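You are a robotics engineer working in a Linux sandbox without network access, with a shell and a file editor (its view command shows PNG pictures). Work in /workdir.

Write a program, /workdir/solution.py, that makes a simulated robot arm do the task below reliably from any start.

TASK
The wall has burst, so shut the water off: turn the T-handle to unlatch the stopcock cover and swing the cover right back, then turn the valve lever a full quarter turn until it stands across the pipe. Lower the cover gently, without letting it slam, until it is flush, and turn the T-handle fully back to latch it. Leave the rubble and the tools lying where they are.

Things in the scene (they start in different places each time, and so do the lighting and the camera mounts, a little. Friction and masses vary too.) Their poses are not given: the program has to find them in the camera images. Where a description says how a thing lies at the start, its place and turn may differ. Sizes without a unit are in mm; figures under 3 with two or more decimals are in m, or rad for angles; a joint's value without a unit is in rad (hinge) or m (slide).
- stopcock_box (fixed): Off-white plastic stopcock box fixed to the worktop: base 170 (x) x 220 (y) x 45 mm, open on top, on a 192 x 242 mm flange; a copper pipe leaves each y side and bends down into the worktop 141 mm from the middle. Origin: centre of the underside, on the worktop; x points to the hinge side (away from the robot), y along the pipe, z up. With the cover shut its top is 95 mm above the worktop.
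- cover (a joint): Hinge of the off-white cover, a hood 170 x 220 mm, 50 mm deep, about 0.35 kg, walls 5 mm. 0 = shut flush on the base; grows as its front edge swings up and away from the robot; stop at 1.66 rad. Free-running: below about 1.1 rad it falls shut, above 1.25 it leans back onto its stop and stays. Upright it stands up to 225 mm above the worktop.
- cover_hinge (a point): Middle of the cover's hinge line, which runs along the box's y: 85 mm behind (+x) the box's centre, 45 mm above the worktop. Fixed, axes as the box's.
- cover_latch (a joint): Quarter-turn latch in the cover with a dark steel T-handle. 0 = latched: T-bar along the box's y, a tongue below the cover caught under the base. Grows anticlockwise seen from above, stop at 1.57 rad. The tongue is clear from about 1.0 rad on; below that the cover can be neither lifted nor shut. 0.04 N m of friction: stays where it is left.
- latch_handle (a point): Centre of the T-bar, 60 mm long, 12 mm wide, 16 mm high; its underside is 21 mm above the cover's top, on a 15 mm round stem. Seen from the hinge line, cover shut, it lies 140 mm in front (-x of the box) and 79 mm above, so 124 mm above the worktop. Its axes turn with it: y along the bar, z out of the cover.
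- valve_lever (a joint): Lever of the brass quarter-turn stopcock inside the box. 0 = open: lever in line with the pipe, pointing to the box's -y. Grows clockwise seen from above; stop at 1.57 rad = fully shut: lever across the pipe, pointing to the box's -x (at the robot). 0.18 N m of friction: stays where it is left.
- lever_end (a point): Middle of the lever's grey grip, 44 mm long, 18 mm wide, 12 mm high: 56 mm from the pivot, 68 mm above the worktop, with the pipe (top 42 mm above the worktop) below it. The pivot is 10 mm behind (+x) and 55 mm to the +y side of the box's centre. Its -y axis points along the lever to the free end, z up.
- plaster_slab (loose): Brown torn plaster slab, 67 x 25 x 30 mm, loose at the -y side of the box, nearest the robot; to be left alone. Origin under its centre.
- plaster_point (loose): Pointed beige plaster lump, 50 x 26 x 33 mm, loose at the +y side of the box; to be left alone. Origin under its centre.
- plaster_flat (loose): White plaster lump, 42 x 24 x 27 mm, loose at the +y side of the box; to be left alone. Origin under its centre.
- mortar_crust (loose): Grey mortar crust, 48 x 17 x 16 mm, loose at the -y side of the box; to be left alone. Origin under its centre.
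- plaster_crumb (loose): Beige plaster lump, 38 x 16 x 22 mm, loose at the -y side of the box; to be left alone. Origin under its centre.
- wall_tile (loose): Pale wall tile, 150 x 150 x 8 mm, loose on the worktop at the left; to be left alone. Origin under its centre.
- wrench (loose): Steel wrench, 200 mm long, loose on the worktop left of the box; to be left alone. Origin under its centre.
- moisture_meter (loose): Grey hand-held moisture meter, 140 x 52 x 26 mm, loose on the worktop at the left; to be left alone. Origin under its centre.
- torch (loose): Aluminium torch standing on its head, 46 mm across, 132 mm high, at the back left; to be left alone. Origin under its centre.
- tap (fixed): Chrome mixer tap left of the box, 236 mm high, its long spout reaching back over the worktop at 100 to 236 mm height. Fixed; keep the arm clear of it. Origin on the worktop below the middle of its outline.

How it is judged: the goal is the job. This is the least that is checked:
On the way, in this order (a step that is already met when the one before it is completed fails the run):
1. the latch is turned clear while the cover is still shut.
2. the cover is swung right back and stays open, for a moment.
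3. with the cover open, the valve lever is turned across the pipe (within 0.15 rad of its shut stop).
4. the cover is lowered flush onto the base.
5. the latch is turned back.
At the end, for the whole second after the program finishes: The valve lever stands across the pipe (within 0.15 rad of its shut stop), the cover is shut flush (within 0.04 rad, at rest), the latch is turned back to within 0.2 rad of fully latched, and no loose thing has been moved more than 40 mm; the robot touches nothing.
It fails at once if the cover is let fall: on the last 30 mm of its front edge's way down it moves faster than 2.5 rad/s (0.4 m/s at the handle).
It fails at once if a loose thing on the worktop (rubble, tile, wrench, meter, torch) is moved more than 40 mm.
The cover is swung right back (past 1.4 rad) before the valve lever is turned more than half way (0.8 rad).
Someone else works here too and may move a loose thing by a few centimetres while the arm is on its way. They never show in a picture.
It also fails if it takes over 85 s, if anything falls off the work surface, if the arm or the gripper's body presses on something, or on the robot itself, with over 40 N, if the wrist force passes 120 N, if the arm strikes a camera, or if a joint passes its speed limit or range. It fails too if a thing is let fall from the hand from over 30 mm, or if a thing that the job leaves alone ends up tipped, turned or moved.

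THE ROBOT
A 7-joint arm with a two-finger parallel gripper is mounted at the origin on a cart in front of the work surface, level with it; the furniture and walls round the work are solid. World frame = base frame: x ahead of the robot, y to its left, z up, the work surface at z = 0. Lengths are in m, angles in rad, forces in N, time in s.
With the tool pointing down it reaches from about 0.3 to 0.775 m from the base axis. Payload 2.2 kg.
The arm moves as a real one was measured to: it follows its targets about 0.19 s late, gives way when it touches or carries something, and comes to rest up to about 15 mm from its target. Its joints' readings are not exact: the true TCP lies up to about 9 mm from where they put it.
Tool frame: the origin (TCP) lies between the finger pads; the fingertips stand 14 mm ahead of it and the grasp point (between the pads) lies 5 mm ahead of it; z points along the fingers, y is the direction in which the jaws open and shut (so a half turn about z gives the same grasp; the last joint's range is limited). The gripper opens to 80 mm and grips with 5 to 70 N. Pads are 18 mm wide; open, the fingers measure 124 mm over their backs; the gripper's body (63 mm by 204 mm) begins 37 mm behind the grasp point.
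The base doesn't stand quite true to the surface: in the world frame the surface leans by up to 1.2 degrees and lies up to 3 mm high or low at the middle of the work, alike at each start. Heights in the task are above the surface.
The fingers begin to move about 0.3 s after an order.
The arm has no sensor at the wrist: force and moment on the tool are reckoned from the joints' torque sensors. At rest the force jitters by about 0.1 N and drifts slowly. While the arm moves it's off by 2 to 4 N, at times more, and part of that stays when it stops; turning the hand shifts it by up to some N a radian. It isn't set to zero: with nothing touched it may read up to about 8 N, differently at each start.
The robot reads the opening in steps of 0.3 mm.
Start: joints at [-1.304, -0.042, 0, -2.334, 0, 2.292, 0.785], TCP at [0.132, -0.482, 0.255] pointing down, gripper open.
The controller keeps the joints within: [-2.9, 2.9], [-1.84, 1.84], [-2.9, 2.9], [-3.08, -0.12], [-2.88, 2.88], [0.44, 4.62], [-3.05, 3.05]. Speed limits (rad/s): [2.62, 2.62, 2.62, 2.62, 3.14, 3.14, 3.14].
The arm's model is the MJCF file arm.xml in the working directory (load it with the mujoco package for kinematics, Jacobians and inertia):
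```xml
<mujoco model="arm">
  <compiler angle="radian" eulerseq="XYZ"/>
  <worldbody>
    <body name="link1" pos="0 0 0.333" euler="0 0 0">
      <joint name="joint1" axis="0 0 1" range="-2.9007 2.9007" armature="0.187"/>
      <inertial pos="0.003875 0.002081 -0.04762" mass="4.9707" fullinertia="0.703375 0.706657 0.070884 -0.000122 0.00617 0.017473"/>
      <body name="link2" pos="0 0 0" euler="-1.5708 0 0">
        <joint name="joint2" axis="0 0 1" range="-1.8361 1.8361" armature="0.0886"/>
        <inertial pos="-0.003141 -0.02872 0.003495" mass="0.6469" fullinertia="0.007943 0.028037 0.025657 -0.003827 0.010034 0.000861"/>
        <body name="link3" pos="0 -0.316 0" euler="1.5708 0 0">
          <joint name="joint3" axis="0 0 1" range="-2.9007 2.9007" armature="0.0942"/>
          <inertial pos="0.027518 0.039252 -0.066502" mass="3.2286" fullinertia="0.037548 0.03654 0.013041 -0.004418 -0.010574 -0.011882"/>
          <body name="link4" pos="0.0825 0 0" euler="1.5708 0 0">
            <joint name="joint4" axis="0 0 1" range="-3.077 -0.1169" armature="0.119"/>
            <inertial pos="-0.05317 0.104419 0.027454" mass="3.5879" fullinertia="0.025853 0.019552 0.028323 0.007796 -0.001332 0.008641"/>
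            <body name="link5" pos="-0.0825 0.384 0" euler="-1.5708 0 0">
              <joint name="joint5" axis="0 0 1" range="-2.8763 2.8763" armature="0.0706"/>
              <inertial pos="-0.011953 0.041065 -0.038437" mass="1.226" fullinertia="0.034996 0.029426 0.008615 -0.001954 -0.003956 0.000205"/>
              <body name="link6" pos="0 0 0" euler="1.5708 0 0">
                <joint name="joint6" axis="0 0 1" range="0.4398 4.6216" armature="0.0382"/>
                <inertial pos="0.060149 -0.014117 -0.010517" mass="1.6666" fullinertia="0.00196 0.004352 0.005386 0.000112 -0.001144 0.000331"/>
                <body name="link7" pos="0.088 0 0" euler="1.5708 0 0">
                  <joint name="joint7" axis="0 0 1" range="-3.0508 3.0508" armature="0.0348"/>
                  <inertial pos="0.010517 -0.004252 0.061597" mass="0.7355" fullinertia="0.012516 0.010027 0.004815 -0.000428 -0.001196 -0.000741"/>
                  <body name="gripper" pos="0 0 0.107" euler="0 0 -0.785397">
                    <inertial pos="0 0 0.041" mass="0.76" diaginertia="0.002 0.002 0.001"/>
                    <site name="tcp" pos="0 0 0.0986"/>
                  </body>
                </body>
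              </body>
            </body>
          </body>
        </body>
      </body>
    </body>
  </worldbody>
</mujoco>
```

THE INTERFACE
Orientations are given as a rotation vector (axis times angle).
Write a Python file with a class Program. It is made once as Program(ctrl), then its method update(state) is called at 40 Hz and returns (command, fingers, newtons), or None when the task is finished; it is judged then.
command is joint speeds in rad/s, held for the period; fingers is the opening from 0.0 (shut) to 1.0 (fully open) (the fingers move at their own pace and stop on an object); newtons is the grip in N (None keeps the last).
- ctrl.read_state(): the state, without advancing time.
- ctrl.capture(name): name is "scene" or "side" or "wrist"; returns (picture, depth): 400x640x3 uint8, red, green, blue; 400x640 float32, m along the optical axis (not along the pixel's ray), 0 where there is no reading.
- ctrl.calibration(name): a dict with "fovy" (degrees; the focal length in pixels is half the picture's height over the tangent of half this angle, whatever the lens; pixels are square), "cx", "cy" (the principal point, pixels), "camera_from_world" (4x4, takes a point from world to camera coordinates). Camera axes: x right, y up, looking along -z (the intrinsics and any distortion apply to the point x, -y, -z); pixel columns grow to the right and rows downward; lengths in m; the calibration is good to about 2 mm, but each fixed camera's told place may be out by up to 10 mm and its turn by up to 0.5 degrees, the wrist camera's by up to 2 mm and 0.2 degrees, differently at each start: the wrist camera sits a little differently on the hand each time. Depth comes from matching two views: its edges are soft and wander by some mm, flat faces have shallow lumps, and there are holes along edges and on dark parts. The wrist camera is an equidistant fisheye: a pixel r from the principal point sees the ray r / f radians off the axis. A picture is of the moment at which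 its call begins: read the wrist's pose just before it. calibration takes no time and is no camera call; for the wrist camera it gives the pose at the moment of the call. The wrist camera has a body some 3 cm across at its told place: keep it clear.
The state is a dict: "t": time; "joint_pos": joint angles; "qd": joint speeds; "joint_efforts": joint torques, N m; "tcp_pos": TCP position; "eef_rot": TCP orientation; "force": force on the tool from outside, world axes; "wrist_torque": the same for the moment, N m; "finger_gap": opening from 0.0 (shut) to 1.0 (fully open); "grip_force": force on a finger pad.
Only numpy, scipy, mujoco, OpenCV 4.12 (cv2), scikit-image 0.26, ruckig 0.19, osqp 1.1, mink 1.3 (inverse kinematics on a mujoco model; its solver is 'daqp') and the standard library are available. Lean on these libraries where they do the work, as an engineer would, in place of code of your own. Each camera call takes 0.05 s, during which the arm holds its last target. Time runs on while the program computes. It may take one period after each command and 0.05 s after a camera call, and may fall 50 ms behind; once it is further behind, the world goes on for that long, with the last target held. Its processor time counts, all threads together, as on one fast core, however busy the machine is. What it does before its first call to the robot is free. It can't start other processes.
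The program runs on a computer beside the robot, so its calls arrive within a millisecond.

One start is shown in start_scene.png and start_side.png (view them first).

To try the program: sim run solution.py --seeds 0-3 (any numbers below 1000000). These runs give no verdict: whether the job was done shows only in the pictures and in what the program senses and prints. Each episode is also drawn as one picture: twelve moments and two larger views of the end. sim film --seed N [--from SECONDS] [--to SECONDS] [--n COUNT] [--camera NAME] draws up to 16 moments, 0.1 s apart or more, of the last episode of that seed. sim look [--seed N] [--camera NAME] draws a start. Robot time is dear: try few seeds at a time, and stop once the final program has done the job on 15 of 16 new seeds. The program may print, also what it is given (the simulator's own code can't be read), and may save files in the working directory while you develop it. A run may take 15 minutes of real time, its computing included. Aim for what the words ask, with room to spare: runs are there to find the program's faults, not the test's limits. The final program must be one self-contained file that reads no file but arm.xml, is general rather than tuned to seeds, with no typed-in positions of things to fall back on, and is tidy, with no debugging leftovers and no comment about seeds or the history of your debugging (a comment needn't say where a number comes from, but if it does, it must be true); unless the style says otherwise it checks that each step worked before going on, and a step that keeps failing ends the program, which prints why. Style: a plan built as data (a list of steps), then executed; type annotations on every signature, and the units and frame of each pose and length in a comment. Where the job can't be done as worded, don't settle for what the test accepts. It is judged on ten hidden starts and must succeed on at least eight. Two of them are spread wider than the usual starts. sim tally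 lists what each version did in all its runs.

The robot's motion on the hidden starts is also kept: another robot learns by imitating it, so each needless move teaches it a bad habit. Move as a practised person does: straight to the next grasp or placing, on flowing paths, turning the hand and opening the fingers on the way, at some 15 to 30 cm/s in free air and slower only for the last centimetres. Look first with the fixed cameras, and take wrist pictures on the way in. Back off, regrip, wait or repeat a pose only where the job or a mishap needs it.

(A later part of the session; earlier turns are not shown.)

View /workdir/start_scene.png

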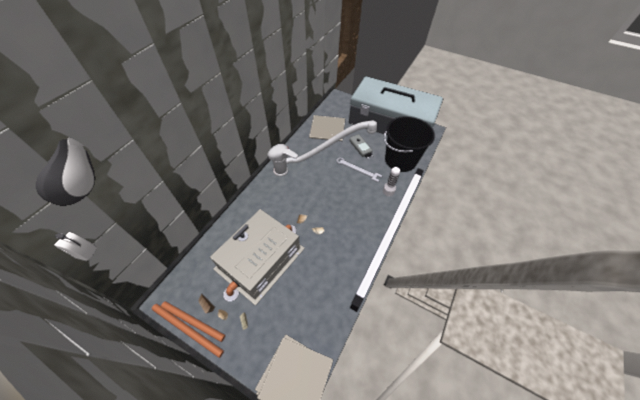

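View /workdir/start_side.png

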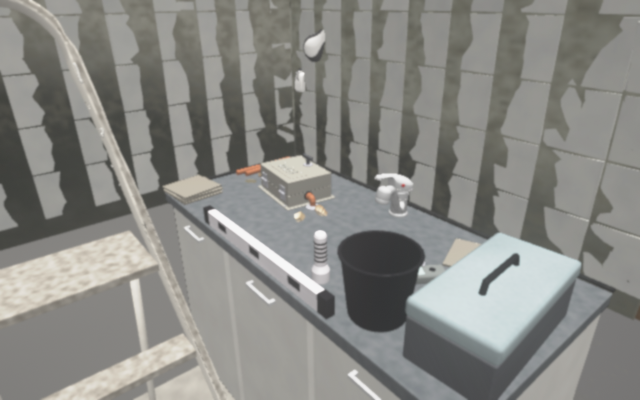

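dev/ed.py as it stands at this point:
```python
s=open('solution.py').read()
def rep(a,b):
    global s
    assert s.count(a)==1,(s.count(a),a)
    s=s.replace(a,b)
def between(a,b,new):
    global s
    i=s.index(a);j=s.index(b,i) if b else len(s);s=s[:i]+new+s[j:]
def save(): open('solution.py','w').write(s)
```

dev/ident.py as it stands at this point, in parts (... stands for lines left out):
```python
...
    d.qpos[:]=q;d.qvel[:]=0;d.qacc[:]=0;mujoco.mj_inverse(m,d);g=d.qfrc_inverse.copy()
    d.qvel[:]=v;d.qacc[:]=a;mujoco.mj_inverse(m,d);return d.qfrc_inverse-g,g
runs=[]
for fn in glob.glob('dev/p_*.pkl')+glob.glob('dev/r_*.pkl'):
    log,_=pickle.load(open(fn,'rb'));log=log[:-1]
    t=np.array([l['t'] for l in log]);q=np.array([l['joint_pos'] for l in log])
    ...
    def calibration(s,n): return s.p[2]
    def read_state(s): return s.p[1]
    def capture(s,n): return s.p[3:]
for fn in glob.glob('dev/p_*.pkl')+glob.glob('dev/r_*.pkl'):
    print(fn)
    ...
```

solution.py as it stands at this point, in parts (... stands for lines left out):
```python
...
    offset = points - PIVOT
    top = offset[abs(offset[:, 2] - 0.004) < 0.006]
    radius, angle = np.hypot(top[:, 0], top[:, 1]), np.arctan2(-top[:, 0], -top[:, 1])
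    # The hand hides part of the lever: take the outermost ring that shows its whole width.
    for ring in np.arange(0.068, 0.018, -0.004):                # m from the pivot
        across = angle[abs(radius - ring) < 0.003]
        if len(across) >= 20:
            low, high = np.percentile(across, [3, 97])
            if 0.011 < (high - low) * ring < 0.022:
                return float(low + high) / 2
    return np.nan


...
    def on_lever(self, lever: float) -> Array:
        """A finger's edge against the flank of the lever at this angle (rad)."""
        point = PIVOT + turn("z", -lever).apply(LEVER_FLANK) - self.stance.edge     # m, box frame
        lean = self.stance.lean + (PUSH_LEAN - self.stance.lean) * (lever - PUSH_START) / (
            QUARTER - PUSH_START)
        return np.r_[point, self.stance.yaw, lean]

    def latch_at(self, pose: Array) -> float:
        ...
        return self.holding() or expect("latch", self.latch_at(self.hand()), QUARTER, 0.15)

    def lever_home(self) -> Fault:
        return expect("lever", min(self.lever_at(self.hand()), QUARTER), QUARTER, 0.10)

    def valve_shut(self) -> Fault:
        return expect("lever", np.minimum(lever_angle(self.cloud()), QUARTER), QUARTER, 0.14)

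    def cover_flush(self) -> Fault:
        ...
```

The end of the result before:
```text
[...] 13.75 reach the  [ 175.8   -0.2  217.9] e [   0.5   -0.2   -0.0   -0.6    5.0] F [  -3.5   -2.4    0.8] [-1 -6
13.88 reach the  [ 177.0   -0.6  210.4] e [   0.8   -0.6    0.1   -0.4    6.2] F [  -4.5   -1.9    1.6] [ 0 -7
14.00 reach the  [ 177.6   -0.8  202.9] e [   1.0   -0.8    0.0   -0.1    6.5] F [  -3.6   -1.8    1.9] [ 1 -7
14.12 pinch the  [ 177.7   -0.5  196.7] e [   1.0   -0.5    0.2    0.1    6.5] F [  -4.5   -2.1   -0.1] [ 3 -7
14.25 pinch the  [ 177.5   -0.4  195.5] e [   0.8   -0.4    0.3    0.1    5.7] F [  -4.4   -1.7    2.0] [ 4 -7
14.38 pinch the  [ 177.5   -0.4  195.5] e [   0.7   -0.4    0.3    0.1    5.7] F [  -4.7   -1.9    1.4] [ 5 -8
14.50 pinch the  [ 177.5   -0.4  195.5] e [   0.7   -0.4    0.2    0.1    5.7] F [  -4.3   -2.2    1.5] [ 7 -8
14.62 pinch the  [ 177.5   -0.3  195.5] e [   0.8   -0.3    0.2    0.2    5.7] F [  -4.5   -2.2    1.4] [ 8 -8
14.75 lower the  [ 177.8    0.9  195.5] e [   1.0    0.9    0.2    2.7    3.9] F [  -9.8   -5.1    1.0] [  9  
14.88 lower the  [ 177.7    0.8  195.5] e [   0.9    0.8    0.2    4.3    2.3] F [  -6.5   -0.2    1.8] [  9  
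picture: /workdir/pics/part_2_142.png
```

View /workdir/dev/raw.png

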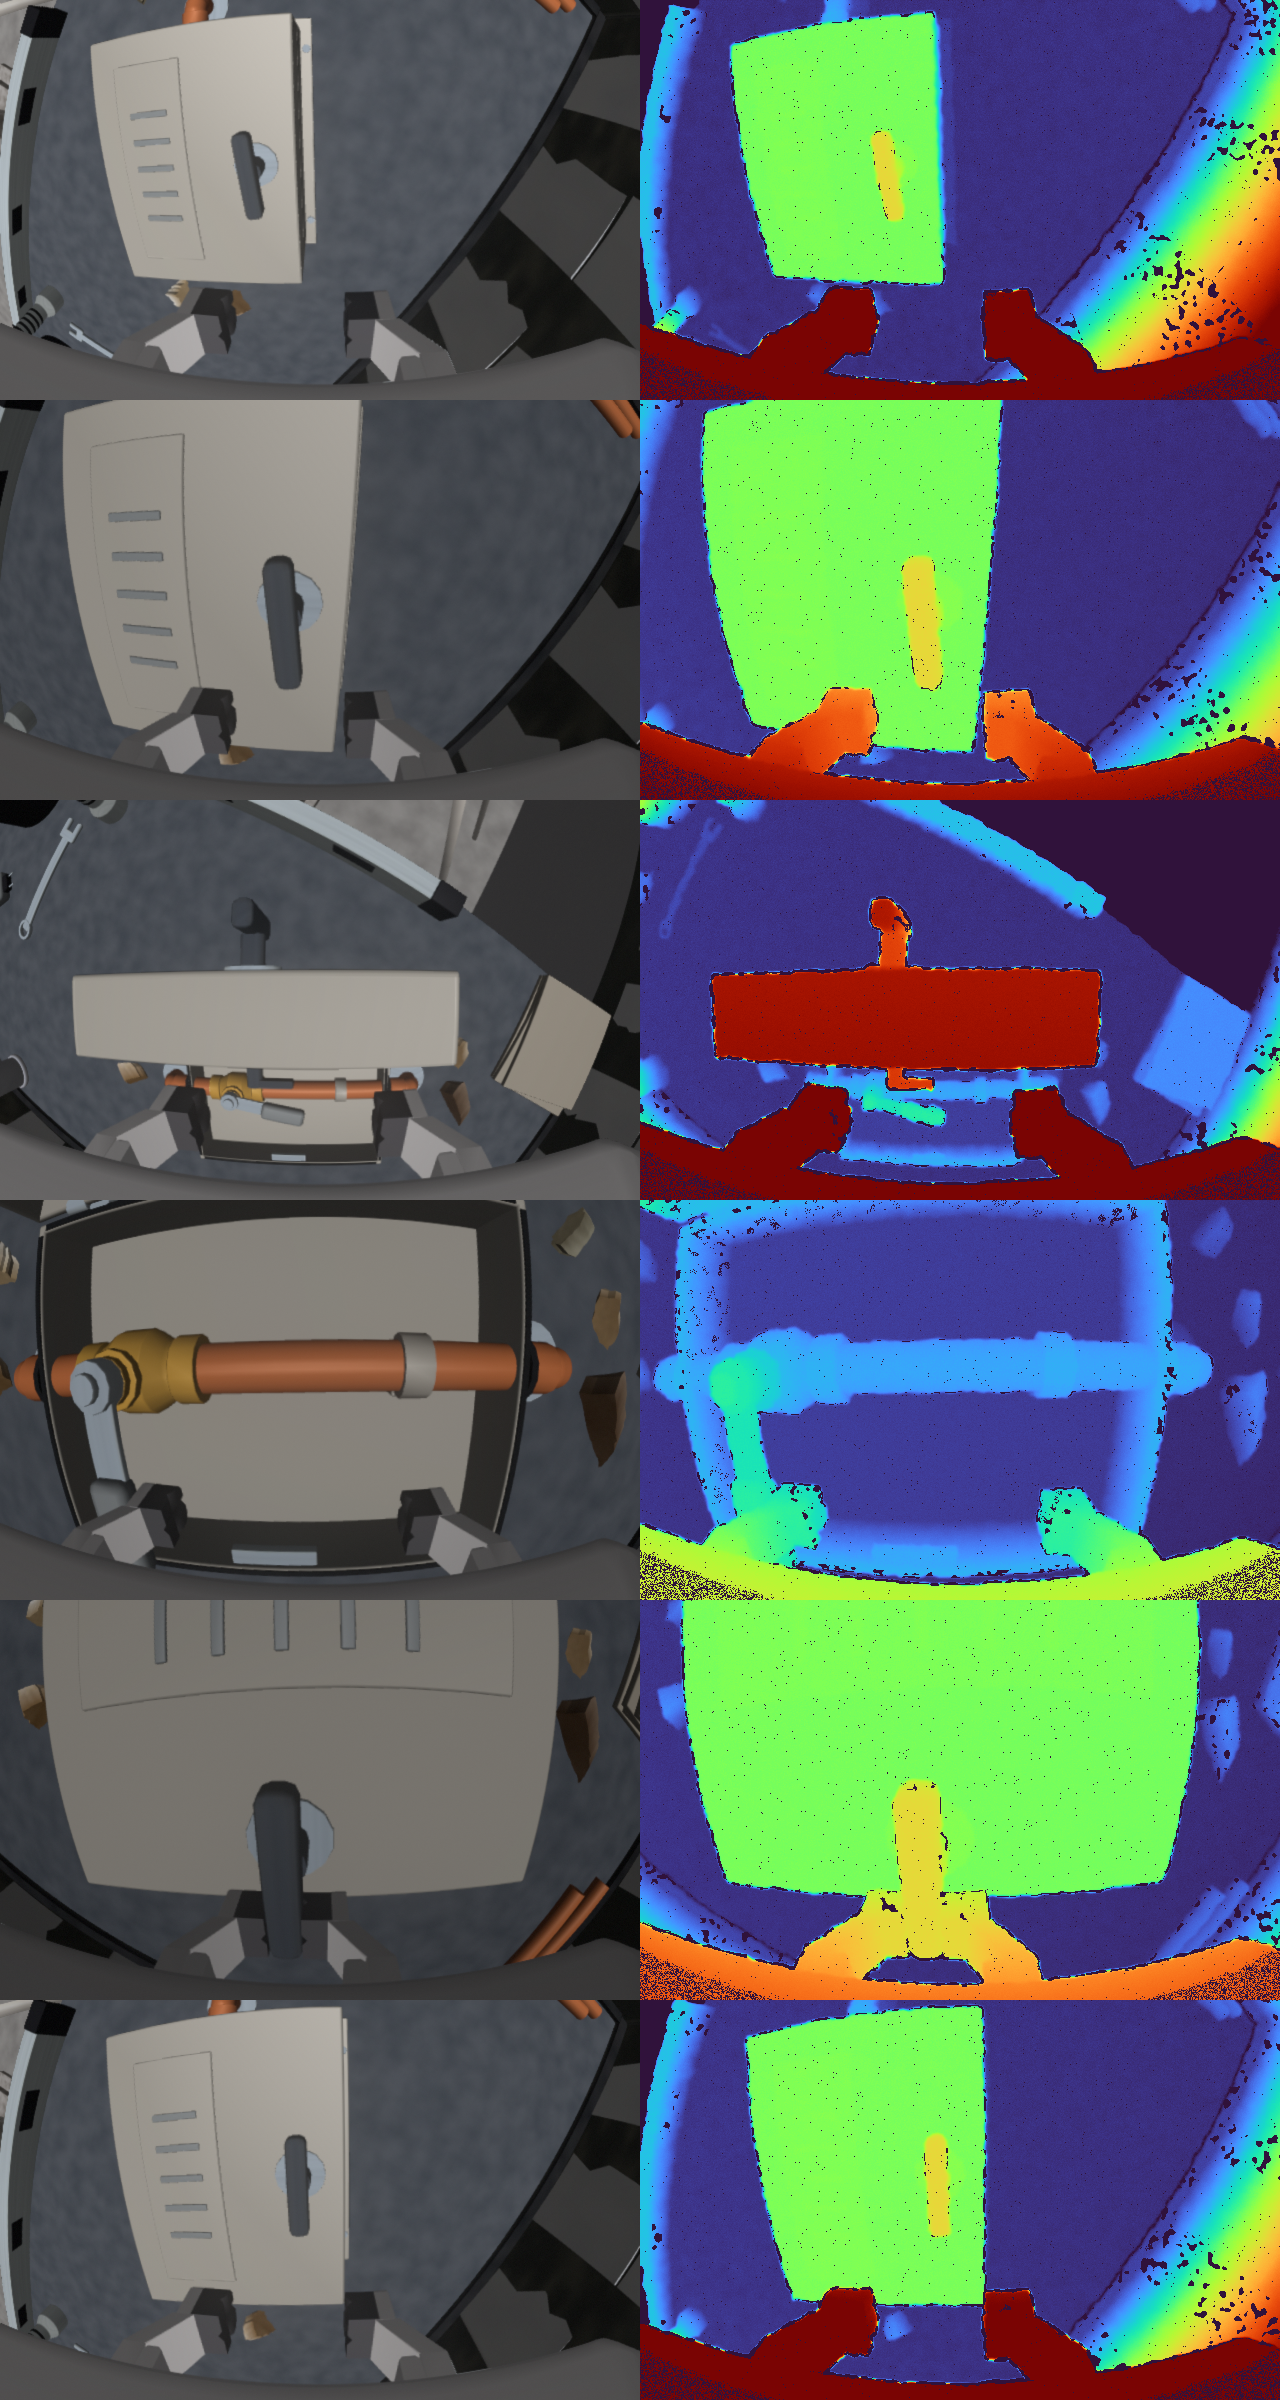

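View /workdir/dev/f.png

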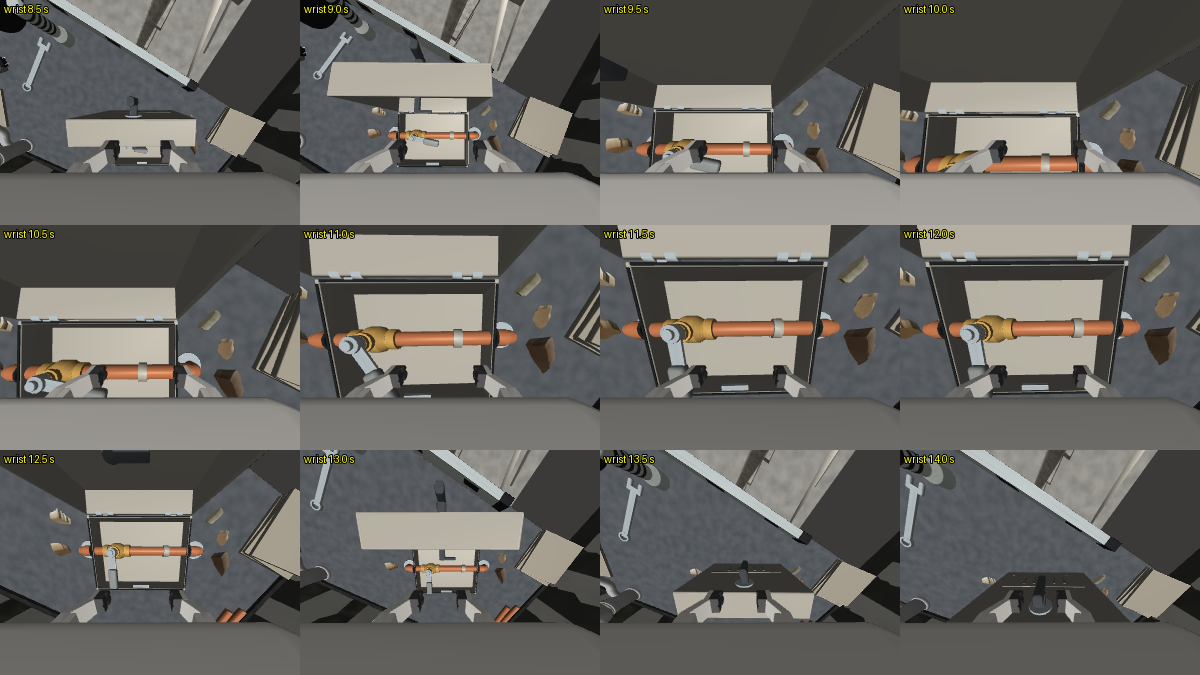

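```bash
cd /workdir; cat > dev/e6.py <<'E'
from ed import *
rep("take the outermost ring that shows its whole width.\n","only rings that show about its whole width count.\n    middles = []\n")
rep('''                return float(low + high) / 2
    return np.nan''','''                middles.append((low + high) / 2)
    return float(np.median(middles)) if middles else np.nan''')
rep("QUARTER), QUARTER, 0.10)","QUARTER), QUARTER, 0.12)")
rep("QUARTER), QUARTER, 0.14)","QUARTER), QUARTER, 0.12)")
rep('''        lean = self.stance.lean + (PUSH_LEAN - self.stance.lean) * (lever - PUSH_START) / (
            QUARTER - PUSH_START)
        return np.r_[point, self.stance.yaw, lean]''','''        share = (lever - PUSH_START) / (QUARTER - PUSH_START)
        return np.r_[point, self.stance.yaw, (1 - share) * self.stance.lean + share * PUSH_LEAN]''')
save()
E
python dev/e6.py; python - <<'E'
import sys,glob,pickle,numpy as np
import solution as S
class C:
    def calibration(s,n): return s.p[2]
    def read_state(s): return s.p[1]
    def capture(s,n): return s.p[3:]
for fn in glob.glob('dev/r_*.pkl'):
    log,pics=pickle.load(open(fn,'rb'));c=C();c.p=pics[-3];b=S.Frame(log[-1]['box'][0],S.Rotation.from_matrix(log[-1]['box'][1]))
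    P=S.box_points(S.Camera(c,'wrist').look(),b)
    print(fn,[round(S.lever_angle(P+[0,0,dz]),3) for dz in (-.004,-.002,0,.002,.004)])
E
cat solution.py dev/tail.py > dev/dbg.py; cat >> dev/dbg.py <<'E'
import dataclasses
def once(f,secs=0):
    t0=[]
    def g(job):
        if not t0: t0.append(job.state['t'])
        return 'injected' if job.state['t']<=t0[0]+secs else f(job)
    return g
R_=dataclasses.replace
PLAN[0]=R_(PLAN[0],sights=((.092,once(Job.sight_box)),PLAN[0].sights[1]))
PLAN[1]=R_(PLAN[1],until=once(Job.holding,1.6))
PLAN[5]=R_(PLAN[5],sights=((.21,once(Job.sight_cover)),))
PLAN[6]=R_(PLAN[6],verify=once(Job.valve_shut))
PLAN[9]=R_(PLAN[9],verify=once(Job.cover_flush))
PLAN[10]=R_(PLAN[10],until=once(Job.handle_back,1.6))
PLAN[12]=R_(PLAN[12],verify=once(Job.latched))
E
sim run dev/dbg.py --seeds 139 | uniq; cat solution.py
```

```text
dev/r_a423.pkl [1.591, 1.591, 1.591, 1.591, 1.598]
dev/r_f5e0.pkl [1.617, 1.618, 1.618, 1.619, 1.632]
dev/r_b9eb.pkl [1.631, 1.634, 1.634, 1.639, 1.658]
dev/r_1fa7.pkl [1.649, 1.653, 1.656, 1.656, 1.669]
dev/r_3693.pkl [1.636, 1.636, 1.639, 1.65, 1.671]
dev/r_c8f5.pkl [1.654, 1.656, 1.657, 1.658, 1.668]
dev/r_f8dd.pkl [1.604, 1.606, 1.604, 1.6, 1.601]
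dev/r_093f.pkl [1.633, 1.625, 1.626, 1.631, 1.663]
dev/r_2ad0.pkl [1.641, 1.665, 1.679, 1.689, 1.704]
dev/r_3e6b.pkl [1.641, 1.646, 1.646, 1.648, 1.653]
dev/r_4123.pkl [1.591, 1.589, 1.59, 1.59, 1.595]
seed 139: ran (31.1 s, 0.05 s of it while the program computed)
  peaks (forces smoothed over 0.04 s; joint_speed as a share of its limit): {'wrist_N': 14.92, 'joint_speed': 0.54}
  printed:
    2.10 reach the T-handle           err [-24.7 -11.6  34.4 -12.   -6.4] gap 39.9 dF 3.7 injected
       box [513.4 -37.1   1.8] [495.   0.  -0.] scene [0. 0. 0.] latch 0.000
    Trying 'reach the T-handle' again: injected.
    2.23 back off                     err [-2.9 -2.   6.2 -3.4 -4.8] gap 39.9 dF 6.4 
       shift [2.7 2.7 0. ] at [  -53.3    20.7   171.2 -1551.9     2.9]
    4.00 reach the T-handle           err [ 0.3 -0.9  3.1 -3.9  2.5] gap 39.9 dF 10.3 
       box [517.3 -41.7   5. ] [492.  -12.1 -27.8] scene [-3.9  4.7 -3.1] latch 0.027
    5.50 pinch the T-bar              err [-0.5 -0.4  0.4  2.  -1. ] gap 11.8 dF 14.1 injected
    Trying 'pinch the T-bar' again: injected.
    5.92 let go                       err [-0.3  0.   0.4  3.4 -1.3] gap 20.4 dF 1.8 
    6.83 back off                     err [-1.2 -1.3 -2.2  3.1 -4.3] gap 39.9 dF 3.7 
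       shift [2.5 2.7 0. ] at [  -51.4    21.7   171.2 -1557.6    -1.8]
    8.60 reach the T-handle           err [ 1.4 -0.4  3.1 -3.   2.5] gap 39.9 dF 8.2 
       box [517.5 -41.3   5.2] [489.2 -13.2 -27. ] scene [-4.1  4.2 -3.3] latch 0.004
    9.25 pinch the T-bar              err [-1.3 -0.1  0.3 -4.4 -1.8] gap 11.8 dF 20.5 
          latch 1.552
    10.72 unlatch                      err [  0.1   1.5  -0.1 -18.4   0.6] gap 11.8 dF 13.0 
    12.95 swing the cover back         err [-4.6 -0.2  2.   1.6 -3.1] gap 11.8 dF 7.8 
    13.38 let go                       err [-3.2 -0.7  1.2  1.5 -2.5] gap 20.4 dF 2.8 
    14.28 reach behind the lever       err [ 34.3   6.7   5.8  -3.4 -82. ] gap 60.6 dF 4.3 injected
    Trying 'reach behind the lever' again: injected.
          raised by -0.7
          cover 1.656
    16.00 reach behind the lever       err [ 1.6  1.   2.9 -1.7  4.9] gap 80.1 dF 5.3 
          lever 1.571
    17.70 shut the valve               err [-1.5 -5.  -0.1 -1.2 -1.6] gap 79.8 dF 9.6 injected
    Trying 'shut the valve' again: injected.
          lever 1.571
          raw lever 1.702
          lever 1.571
    18.23 shut the valve               err [ -1.4 -10.3   0.1   0.1   4.1] gap 79.8 dF 5.0 
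    20.65 reach the raised T-handle    err [ 0.7 -1.1  2.4 -1.3  5. ] gap 39.9 dF 13.5 
    21.30 pinch the raised T-bar       err [ 0.8 -0.1  0.3  0.7  3.6] gap 11.8 dF 2.1 
    24.05 lower the cover              err [  1.9   1.4   4.3 -10.8   2.6] gap 11.8 dF 15.8 injected
    Trying 'lower the cover' again: injected.
          cover -0.006
    24.55 lower the cover              err [  3.7   1.5   8.2 -10.8   4.6] gap 11.8 dF 5.2 
    27.60 latch                        err [-1.4  0.3  8.6  4.   6.3] gap 11.8 dF 8.7 injected
    Trying 'latch' again: injected.
          latch 0.000
    27.95 latch                        err [-2.1  0.3  8.6 27.8  6.3] gap 12.1 dF 1.8 
    28.38 let go                       err [-3.   1.   6.2 12.   2. ] gap 20.6 dF 5.6 
    29.50 withdraw                     err [-0.1 -2.6  0.8  4.3 -5.2] gap 39.9 dF 3.1 injected
    Trying 'withdraw' again: injected.
          cover 0.000
          latch -0.005
    29.70 withdraw                     err [ 0.3 -1.8  0.7  4.6 -5.2] gap 39.9 dF 0.8 
    The water is off and the cover is latched.
    /workdir/dev/r_58c8.pkl late [(0.0, 0.075), (2.85, 0.075), (3.3, 0.075), (7.45, 0.075), (7.9, 0.075), (14.65, 0.075), (18.23, 0.075), (24.55, 0.075)]
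seed 139 drawn, picture: /workdir/pics/film_18_139.png
1 run
"""Shut the water off: unlatch and open the stopcock box, turn the valve, shut and latch the box.

The hand pinches one end of the T-bar. With the latch turned, the jaws shut along the hinge line,
so the bar swivels between the pads and the hand can keep pointing down while the cover swings.
The lever is pushed round with a fingertip: the open cover leaves no room to grip it crosswise.

Units are m, rad, s and N throughout. Frames:
  world  the robot's base, as the joint readings give it
  box    origin under the box's centre on the worktop, x to the hinge, y along the pipe, z up
  tool   origin at the TCP, z along the fingers, y across the jaws, x to the wrist camera
A hand pose is (x, y, z, yaw, lean) in the box frame: the grasp point (m), the heading of the
tool's x (rad), and how far the wrist leans from upright towards the box's -x (rad).
"""
from collections import deque
from dataclasses import dataclass
from typing import Any, Callable, Generator, Optional, Sequence

import cv2
import mink
import mujoco
import numpy as np
import ruckig
from scipy.interpolate import BSpline
from scipy.optimize import least_squares
from scipy.signal import savgol_coeffs
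from scipy.spatial.transform import Rotation

Array = np.ndarray
State = dict[str, Any]
Fault = Optional[str]                       # what went wrong, or None if nothing did
Motion = Generator[Array, None, Fault]      # yields joint speeds (rad/s), one per period

# The box as described.
COVER_HALF = np.array([0.085, 0.110])       # m, half size along box x and y
COVER_TOP = 0.095                           # m, box z, cover shut
HINGE = np.array([0.085, 0.0, 0.045])       # m, box frame
BAR = np.array([-0.055, 0.0, 0.124])        # m, box frame: the T-bar's centre, cover shut
BAR_WIDTH, BAR_LENGTH = 0.012, 0.060        # m
PIVOT = np.array([0.010, 0.055, 0.068])     # m, box frame: the valve's axis at the lever's height
LEVER_FLANK = np.array([0.009, -0.056, 0])  # m, box axes: pivot to the spot pushed, valve open
COVER_STOP = 1.66                           # rad
QUARTER = np.pi / 2                         # rad, the travel of the latch and of the lever

# The robot.
PERIOD = 0.025                              # s
STROKE = 0.080                              # m, full opening
GRASP_AHEAD = np.array([0.0, 0.0, 0.005])   # m, tool frame: the grasp point
WRIST_BACK = 0.21                           # m, from the grasp point back to the wrist
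UPRIGHT_REACH = 0.755                       # m from the base axis, in comfort with the tool upright
ROWS, COLUMNS = 400, 640                    # pixels in a picture
JOINT_SPEED = 2.2                           # rad/s, most that is ordered

# The arm's response to its targets: springs and dampers at the joints and at the tool.
JOINT_SPRING = np.diag([42, 42, 35, 26, 45, 35, 20])            # N m/rad
JOINT_DAMPER = np.diag([5.2, 8.4, 2.7, 5.3, 3.9, 2.9, 2.3])     # N m s/rad
TOOL_SPRING = np.diag([340, 340, 340, 27, 27, 27])              # N/m, N m/rad
TOOL_DAMPER = np.diag([29, 29, 29, 3.6, 3.6, 3.6])              # N s/m, N m s/rad
FRICTION = np.array([0.7, 0.95, 0.9, 0.65, 1.3, 1.2, 0.6])      # N m
DEAD_TIME = 0.075                                               # s
TRIM_GAIN, TRIM_LEAK = 1.8, 0.2             # 1/s: leaky integrator for what this model misses
WINDOW = 7                                  # periods over which the reference is smoothed
LAG = DEAD_TIME + (WINDOW // 2 + 1) * PERIOD    # s, by which the hand trails the pose aimed at

# How the job is done.
PINCH = np.array([0.0, 0.018, -0.001])      # m, T-bar's axes: its centre to the pinch, off the stem
PUSH_LEAN = 0.15                            # rad, the wrist's lean as the lever meets its stop
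PUSH_START = -0.18                          # rad of lever: the fingers come down this far behind it
BESIDE_COVER, OVER_COVER = 0.25, 0.28       # m, box z: via points of the arch over the open cover
BEND = 0.12                                 # m before the T-handle where the way in curves down
STAND_OFF = np.array([0.03, 0, 0, 0, 0])    # hand pose offset: room for the latch's tongue
OFF_LEVER = np.array([0, -0.016, 0, 0, 0])  # hand pose offset: leaves the lever's flank
AJAR, SHUT = 0.040, 0.0                     # m, openings
GRIP = 20.0                                 # N, light enough for the bar to swivel
FORCE_LIMIT = 30.0                          # N, change within a step that stops it
TURN_RADIUS = 0.15                          # m of path that a rad of turning counts for
ACCELERATION, JERK = 0.7, 5.0               # m/s^2, m/s^3 along a path
UNDER_WAY = 0.03                            # m from a path's start: the fingers are clear to move
BLEND = 0.40                                # s, to ease into a corrected path
PATIENCE = 1.5                              # s, for a step's result to show
TRIES = 3


def turn(axis: str, angle: float) -> Rotation:
    """Rotation by angle (rad) about the axis "x", "y" or "z"."""
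    return Rotation.from_euler(axis, angle)


@dataclass(frozen=True)
class Frame:
    """A frame's origin (m) and axes in the world."""
    origin: Array
    axes: Rotation

    def to_world(self, points: Array) -> Array:
        return points @ self.axes.as_matrix().T + self.origin

    def to_local(self, points: Array) -> Array:
        return (points - self.origin) @ self.axes.as_matrix()


def tool_frame(state: State) -> Frame:
    return Frame(np.asarray(state["tcp_pos"]), Rotation.from_rotvec(state["eef_rot"]))


# ---------------------------------------------------------------------------------------- seeing

@dataclass(frozen=True)
class View:
    """A depth picture as points."""
    eye: Array          # m, world: the camera
    points: Array       # m, world: one for each pixel
    valid: Array        # the pixels that have a reading and don't show the hand


class Camera:
    def __init__(self, ctrl: Any, name: str) -> None:
        self.ctrl, self.name = ctrl, name
        lens = ctrl.calibration(name)
        focal = ROWS / 2 / np.tan(np.radians(lens["fovy"]) / 2)  # pixels
        row, column = np.mgrid[:ROWS, :COLUMNS].astype(np.float32)
        x, y = (column - lens["cx"]) / focal, (row - lens["cy"]) / focal
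        if name == "wrist":
            off_axis = np.maximum(np.hypot(x, y), 1e-6)         # rad
            stretch = np.tan(off_axis) / off_axis
            x, y = x * stretch, y * stretch
        self.rays = np.dstack([x, -y, -np.ones_like(x)])        # camera frame, per m of depth

    def look(self) -> View:
        tool = tool_frame(self.ctrl.read_state())
        pose = np.linalg.inv(self.ctrl.calibration(self.name)["camera_from_world"])
        _, depth = self.ctrl.capture(self.name)
        points = cv2.transform((self.rays * depth[..., None]).astype(np.float32), pose[:3])
        to_tool = np.c_[tool.axes.inv().as_matrix(), tool.to_local(np.zeros(3))]
        x, y, z = cv2.split(cv2.transform(points, to_tool))     # m, tool frame
        half_span = self.ctrl.read_state()["finger_gap"] * STROKE / 2 + 0.018   # m, fingertips
        fingers = (abs(x) < 0.013) & (abs(y) < half_span) & (z < 0.018)
        body = (abs(x) < 0.040) & (abs(y) < 0.110) & (z < -0.012)
        return View(pose[:3, 3], points, (depth > 0) & ~fingers & ~body)


def find_worktop(view: View) -> Optional[Frame]:
    """A frame whose xy plane is the worktop and whose axes are nearly the world's."""
    points = view.points[::4, ::4][view.valid[::4, ::4]].astype(float)      # m, world
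    reach = np.hypot(points[:, 0], points[:, 1])
    points = points[(abs(points[:, 2]) < 0.035) & (reach > 0.3) & (reach < 0.8)]
    if len(points) < 200:
        return None
    basis = np.c_[points[:, :2], np.ones(len(points))]
    plane = np.array([0.0, 0.0, np.median(points[:, 2])])
    for band in (0.012, 0.006, 0.004, 0.003):                               # m
        near = abs(basis @ plane - points[:, 2]) < band
        plane = np.linalg.lstsq(basis[near], points[near, 2], rcond=None)[0]
    return Frame(np.array([0.0, 0.0, plane[2]]), Rotation.from_rotvec([plane[1], -plane[0], 0]))


def fit_cover(outline: Array) -> Optional[Array]:
    """Centre (m) and heading (rad) of the cover's top, in the frame of its outline (n x 2, m)."""
    if len(outline) < 20:
        return None
    centre, sides, degrees = cv2.minAreaRect(outline.astype(np.float32))
    if np.max(abs(np.sort(sides) - 2 * COVER_HALF)) > 0.035:
        return None
    heading = np.radians(degrees) + (QUARTER if sides[0] > sides[1] else 0.0)
    away = np.arctan2(centre[1], centre[0])
    heading = away + (heading - away + QUARTER) % np.pi - QUARTER

    def misfit(guess: Array) -> Array:
        """Distances (m) from the rectangle (x, y, heading, margin for the soft edges)."""
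        local = (outline - guess[:2]) @ turn("z", guess[2]).as_matrix()[:2, :2]
        return np.max(abs(local) - COVER_HALF, axis=1) - guess[3]

    fit = least_squares(misfit, [*centre, heading, 0.0], loss="cauchy", f_scale=0.001,
                        x_scale=[1, 1, 10, 1], max_nfev=25)
    return fit.x[:3] if np.mean(abs(fit.fun) < 0.005) > 0.5 else None


def find_box(view: View) -> Optional[Frame]:
    """The box frame, from the patch of the shut cover's size at the shut cover's height."""
    worktop = find_worktop(view)
    if worktop is None:
        return None
    up = worktop.axes.apply([0, 0, 1])
    height = view.points @ up.astype(np.float32) - float(worktop.origin @ up)   # m over the worktop
    level = (view.valid & (abs(height - COVER_TOP) < 0.010)).astype(np.uint8)
    patches, _ = cv2.findContours(level, cv2.RETR_EXTERNAL, cv2.CHAIN_APPROX_NONE)
    eye = worktop.to_local(view.eye)
    for patch in sorted(patches, key=cv2.contourArea, reverse=True)[:4]:
        inside = cv2.drawContours(np.zeros_like(level), [patch], 0, 1, cv2.FILLED)
        top = float(np.median(height[(inside & level) > 0]))
        column, row = patch[::2, 0].T
        edge = (row > 0) & (row < ROWS - 1) & (column > 0) & (column < COLUMNS - 1)
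        # Depth is soft at an edge, so the outline is taken where its rays meet the top's plane.
        rays = worktop.to_local(view.points[row[edge], column[edge]]) - eye
        fit = fit_cover((eye + rays * (top - eye[2]) / rays[:, 2:])[:, :2])
        if fit is not None:
            origin = worktop.to_world(np.array([fit[0], fit[1], top - COVER_TOP]))
            return Frame(origin, worktop.axes * turn("z", fit[2]))
    return None


def box_points(view: View, box: Frame) -> Array:
    """A thinned cloud (n x 3, m, box frame)."""
    return box.to_local(view.points[::2, ::2][view.valid[::2, ::2]])


def bar_top(points: Array) -> Array:
    """The T-bar's top in a cloud (m, box frame) of the shut box, as offsets (m) from BAR."""
    offset = points - BAR
    return offset[(np.hypot(offset[:, 0], offset[:, 1]) < 0.04) & (abs(offset[:, 2] - 0.007) < 0.006)]
< truncated lines 275-462 >
...f.retries = 0            # of the step under way

    def hand(self) -> Array:
        """The hand pose as measured, with its yaw between -7/8 pi and 9/8 pi."""
        tool = tool_frame(self.state)
        axes = (self.box.axes.inv() * tool.axes).as_matrix()
        lean = np.arctan2(axes[0, 2], -axes[2, 2])
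        heading = turn("y", lean).apply(axes[:, 0])
        yaw = (np.arctan2(heading[1], heading[0]) + 0.875 * np.pi) % (2 * np.pi) - 0.875 * np.pi
        return np.r_[self.box.to_local(tool.to_world(GRASP_AHEAD)), yaw, lean]

    def cloud(self) -> Array:
        """Points (m, box frame) from a new wrist picture."""
        return box_points(self.cameras["wrist"].look(), self.box)

    # Finding the box.

    def survey(self) -> Fault:
        for name in ("scene", "side") * TRIES:
            box = find_box(self.cameras[name].look())
            if box is not None:
                heading = box.axes.as_euler("zyx")[0]                       # rad, world
                skew = heading - np.arctan2(box.origin[1], box.origin[0])   # rad, off the arm's line
                self.box = Frame(box.origin, turn("z", heading))
                self.stance = CAMERA_IN_FRONT if skew < 0.1 else CAMERA_BEHIND
                return None
        return "neither fixed camera shows the box"

    def sight_box(self) -> Fault:
        view = self.cameras["wrist"].look()
        box = find_box(view)
        if box is None or np.linalg.norm(box.origin - self.box.origin) > 0.05:
            return "the wrist camera doesn't show the box"
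        angle = latch_angle(box_points(view, box))
        if np.isnan(angle):
            return "the wrist camera doesn't show the T-handle"
        self.box, self.latch_start = box, angle
        return None

    def sight_bar(self) -> Fault:
        """Refines the box's place from close by; if a finger hides the T-bar, the place stands."""
        shift = bar_shift(self.cloud(), self.latch_start)
        if shift is not None:
            self.box = Frame(self.box.to_world(shift), self.box.axes)
        return None

    def sight_cover(self) -> Fault:
        """Checks that the cover stays open by itself, and refines its height."""
        angle, raised_by = raised_cover(self.cloud())
        fault = expect("cover", angle, COVER_STOP, 0.15)
        if not fault:
            self.raised_by = raised_by
        return fault

    # Hand poses, and the angles that they stand for.

    def on_bar(self, latch: float, cover: float) -> Array:
        """Pinching the T-bar at these angles (rad), leaning only as far as the reach demands."""
        arm = BAR + turn("z", latch).apply(PINCH) - HINGE       # m, cover's axes, from the hinge
        farthest = self.box.to_world(HINGE + turn("y", COVER_STOP).apply(arm))
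        lean = np.clip((np.hypot(*farthest[:2]) - UPRIGHT_REACH) / WRIST_BACK, 0.0, 0.35)
        upright = np.r_[HINGE + turn("y", cover).apply(arm), self.stance.yaw - QUARTER + latch, 0.0]
        return upright + np.array([0, 0, self.raised_by, 0, lean]) * cover / COVER_STOP

    def on_lever(self, lever: float) -> Array:
        """A finger's edge against the flank of the lever at this angle (rad)."""
        point = PIVOT + turn("z", -lever).apply(LEVER_FLANK) - self.stance.edge     # m, box frame
        share = (lever - PUSH_START) / (QUARTER - PUSH_START)
        return np.r_[point, self.stance.yaw, (1 - share) * self.stance.lean + share * PUSH_LEAN]

    def latch_at(self, pose: Array) -> float:
        """The latch's angle (rad) with the T-bar pinched at this hand pose."""
        return pose[3] - self.stance.yaw + QUARTER

    def cover_at(self, pose: Array) -> float:
        """The cover's angle (rad) with the T-bar pinched at this hand pose."""
        held, shut = pose[:3] - HINGE, self.on_bar(QUARTER, 0.0)[:3] - HINGE        # m, box axes
        return np.arctan2(held[2], -held[0]) - np.arctan2(shut[2], -shut[0])

    def lever_at(self, pose: Array) -> float:
        """The lever's angle (rad) when pushed to this hand pose."""
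        edge = pose[:3] + self.stance.edge - PIVOT                                  # m, box axes
        return np.arctan2(-edge[0], -edge[1]) - np.arctan2(-LEVER_FLANK[0], -LEVER_FLANK[1])

    # Paths: the hand poses that follow the pose `now`.

    def to_handle(self, now: Array) -> list[Array]:
        goal = self.on_bar(self.latch_start, 0.0)
        bend = goal + (now - goal) * BEND / max(np.linalg.norm((now - goal)[:2]), 2 * BEND)
        return [at_height(bend, OVER_COVER), at_height(goal, OVER_COVER), at_height(goal, 0.18), goal]

    def unlatch(self, now: Array) -> list[Array]:
        return [self.on_bar(angle, 0.0) for angle in sweep(self.latch_at(now), QUARTER)]

    def raise_cover(self, now: Array) -> list[Array]:
        return [self.on_bar(QUARTER, angle) for angle in sweep(self.cover_at(now), COVER_STOP)]

    def to_lever(self, now: Array) -> list[Array]:
        goal = self.on_lever(PUSH_START)
        return [at_height(now, BESIDE_COVER), at_height((now + goal) / 2, OVER_COVER),
                at_height(goal, BESIDE_COVER) - STAND_OFF, at_height(goal, 0.12) - STAND_OFF / 2, goal]

    def push_lever(self, now: Array) -> list[Array]:
        past_stop = 0.10 * (1 + self.retries)                   # rad, taken up by the arm's give
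        return [self.on_lever(angle) for angle in sweep(self.lever_at(now), QUARTER + past_stop)]

    def to_raised_handle(self, now: Array) -> list[Array]:
        goal = self.on_bar(QUARTER, COVER_STOP)
        clear = now + OFF_LEVER
        return [at_height(clear, now[2] + 0.005), at_height(clear, now[2] + 0.05),
                at_height(clear, 0.19), at_height((now + goal) / 2, OVER_COVER),
                at_height(goal, OVER_COVER), goal]

    def lower_cover(self, now: Array) -> list[Array]:
        past_stop = 0.025 * (1 + self.retries)                  # rad, taken up by the arm's give
        return [self.on_bar(QUARTER, angle) for angle in sweep(self.cover_at(now), -past_stop)]

    def latch(self, now: Array) -> list[Array]:
        past_stop = 0.02 * (1 + 2 * self.retries)               # rad, taken up by the arm's give
        return [at_height(self.on_bar(angle, 0.0), now[2])
                for angle in sweep(self.latch_at(now), -past_stop)]

    def withdraw(self, now: Array) -> list[Array]:
        return [at_height(now, 0.22)]

    # Checks.

    def holding(self) -> Fault:
        gap = self.state["finger_gap"] * STROKE                 # m
        if abs(gap - BAR_WIDTH) < 0.004 and self.state["grip_force"] > GRIP / 2:
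            return None
        return f"the T-bar is not in the fingers (gap {gap * 1000:.1f} mm)"

    def released(self) -> Fault:
        free = self.state["finger_gap"] * STROKE > BAR_WIDTH + 0.008
        return None if free else "the fingers haven't opened"

    def unlatched(self) -> Fault:
        return self.holding() or expect("latch", self.latch_at(self.hand()), QUARTER, 0.15)

    def lever_home(self) -> Fault:
        return expect("lever", min(self.lever_at(self.hand()), QUARTER), QUARTER, 0.12)

    def valve_shut(self) -> Fault:
        return expect("lever", np.minimum(lever_angle(self.cloud()), QUARTER), QUARTER, 0.12)

    def cover_flush(self) -> Fault:
        return expect("cover", shut_cover_angle(self.cloud()), 0.0, 0.025)

    def handle_back(self) -> Fault:
        return self.holding() or expect("latch", max(self.latch_at(self.hand()), 0.0), 0.0, 0.05)

    def latched(self) -> Fault:
        points = self.cloud()
        return (expect("cover", shut_cover_angle(points), 0.0, 0.03)
                or expect("latch", latch_angle(points), 0.0, 0.12))


def expect(name: str, angle: float, goal: float, tolerance: float) -> Fault:
    """A fault unless a joint's angle lies within tolerance of its goal (all rad)."""
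    if np.isnan(angle):
        return f"the {name} can't be seen where it should be"
    if abs(angle - goal) > tolerance:
        return f"the {name} stands at {angle:.2f} rad, not {goal:.2f}"
    return None


def sweep(start: float, end: float) -> Array:
    """Angles (rad) after start up to end, close enough for a spline to keep to their arc."""
    return np.linspace(start, end, 25)[1:]


def at_height(pose: Array, z: float) -> Array:
    """The hand pose moved straight up or down to z (m, box frame)."""
    return np.r_[pose[:2], z, pose[3:]]


Check = Callable[[Job], Fault]


@dataclass(frozen=True)
class Step:
    """One entry of the plan. Without a path the hand stays put and only the fingers move."""
    name: str
    opening: Optional[float]                        # m, once under way; None: the stance's
    path: Optional[Callable[[Job, Array], list[Array]]] = None
    speed: float = 0.26                             # m/s
    gentle: float = 0.0                             # m at the path's end that are taken slowly
    creep: float = 0.06                             # m/s on that stretch
    yielding: bool = False                          # the mechanism guides the hand
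    sights: tuple[tuple[float, Check], ...] = ()    # pictures on the way, at m from the path's end
    within: float = np.inf                          # m from the path's end that count as arrived
    until: Optional[Check] = None                   # is awaited on arrival
    verify: Optional[Check] = None                  # is then checked in a picture
    remedy: tuple["Step", ...] = ()                 # comes before another try


LET_GO = Step("let go", AJAR, yielding=True, until=Job.released)
BACK_OFF = Step("back off", AJAR, Job.withdraw, within=0.01)
REACH_HANDLE = Step("reach the T-handle", AJAR, Job.to_handle, speed=0.32, gentle=0.03,
                    sights=((0.092, Job.sight_box), (0.035, Job.sight_bar)), within=0.005,
                    remedy=(BACK_OFF,))

PLAN = [
    REACH_HANDLE,
    Step("pinch the T-bar", SHUT, until=Job.holding, remedy=(LET_GO, BACK_OFF, REACH_HANDLE)),
    Step("unlatch", SHUT, Job.unlatch, speed=0.24, yielding=True, until=Job.unlatched),
    Step("swing the cover back", SHUT, Job.raise_cover, speed=0.18, gentle=0.015, yielding=True,
         within=0.02, until=Job.holding),
    LET_GO,
    Step("reach behind the lever", None, Job.to_lever, gentle=0.015,
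         sights=((0.21, Job.sight_cover),), within=0.006),
    Step("shut the valve", None, Job.push_lever, speed=0.12, gentle=0.02, creep=0.05,
         until=Job.lever_home, verify=Job.valve_shut),
    Step("reach the raised T-handle", AJAR, Job.to_raised_handle, gentle=0.02, within=0.005),
    Step("pinch the raised T-bar", SHUT, until=Job.holding, remedy=(LET_GO,)),
    Step("lower the cover", SHUT, Job.lower_cover, speed=0.18, gentle=0.018, creep=0.03,
         yielding=True, until=Job.holding, verify=Job.cover_flush),
    Step("latch", SHUT, Job.latch, speed=0.24, yielding=True, until=Job.handle_back),
    LET_GO,
    Step("withdraw", AJAR, Job.withdraw, within=0.01, verify=Job.latched),
]


class Program:
    """Executes PLAN."""

    def __init__(self, ctrl: Any) -> None:
        cv2.setNumThreads(1)
        self.job = Job(ctrl)
        self.arm = Arm(np.array(self.job.state["joint_pos"]))
        self.pose = np.zeros(5)     # the hand pose last aimed at
        self.opening = STROKE       # m
        self.script = self.run()

    def update(self, state: State) -> Optional[tuple[Array, float, float]]:
        self.job.state = state
        speeds = next(self.script, None)
        return None if speeds is None else (speeds, self.opening / STROKE, GRIP)

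    def run(self) -> Generator[Array, None, None]:
        fault = self.job.survey()
        if not fault:
            self.pose = self.job.hand()
            fault = yield from self.execute(PLAN)
        print(f"Gave up: {fault}." if fault else "The water is off and the cover is latched.")

    def execute(self, plan: Sequence[Step]) -> Motion:
        for step in plan:
            for retries in range(TRIES):
                self.job.retries = retries
                fault = yield from self.attempt(step)
                if not fault:
                    break
                if retries == TRIES - 1:
                    return f"'{step.name}' failed {TRIES} times: {fault}"
                print(f"Trying '{step.name}' again: {fault}.")
                if fault := (yield from self.execute(step.remedy)):
                    return fault
        return None

    def set_fingers(self, step: Step) -> None:
        self.opening = self.job.stance.opening if step.opening is None else step.opening

    def attempt(self, step: Step) -> Motion:
        """One try at a step: its motion, then its checks."""
        job = self.job
        if step.path and (fault := (yield from self.travel(step))):
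            return fault
        self.set_fingers(step)
        # A picture only tells how the step ended once the arm has caught up with its target.
        earliest = job.state["t"] + (LAG if step.verify else 0.0)           # s
        while True:
            miss = np.linalg.norm(job.hand()[:3] - self.pose[:3])           # m
            fault = f"the hand is {miss * 1000:.0f} mm off" if miss > step.within else None
            fault = fault or (step.until(job) if step.until else None)
            if job.state["t"] >= earliest + (PATIENCE if fault else 0.0):
                return fault or (step.verify(job) if step.verify else None)
            target = tool_target(job.box, self.pose)
            yield self.arm.follow(target, job.state["joint_pos"], step.yielding)

    def travel(self, step: Step) -> Motion:
        """Runs along the step's path, easing into a corrected one after each picture."""
        job, start = self.job, self.pose
        path = old_path = spline(np.array([start, *step.path(job, start)]))
        old_box, sights, eased = job.box, deque(step.sights), 1.0
        rest_force = np.array(job.state["force"])                           # N, world axes
        for progress, left in pace(path, step.speed, step.gentle, step.creep):
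            if np.linalg.norm(job.state["force"] - rest_force) > FORCE_LIMIT:
                self.pose = job.hand()
                return "something holds the hand back"
            if sights and left < sights[0][0] and eased >= 1.0:
                old_box, old_path, eased = job.box, path, 0.0
                if fault := sights.popleft()[1](job):
                    return fault
                path = spline(np.array([start, *step.path(job, start)]))
            self.pose = path(progress)
            target = tool_target(job.box, self.pose)
            eased += PERIOD / BLEND
            if eased < 1.0:
                share = eased * eased * (3 - 2 * eased)
                target = tool_target(old_box, old_path(progress)).interpolate(target, share)
            if np.linalg.norm(self.pose[:3] - start[:3]) > UNDER_WAY:
                self.set_fingers(step)
            yield self.arm.follow(target, job.state["joint_pos"], step.yielding)
        return None
```

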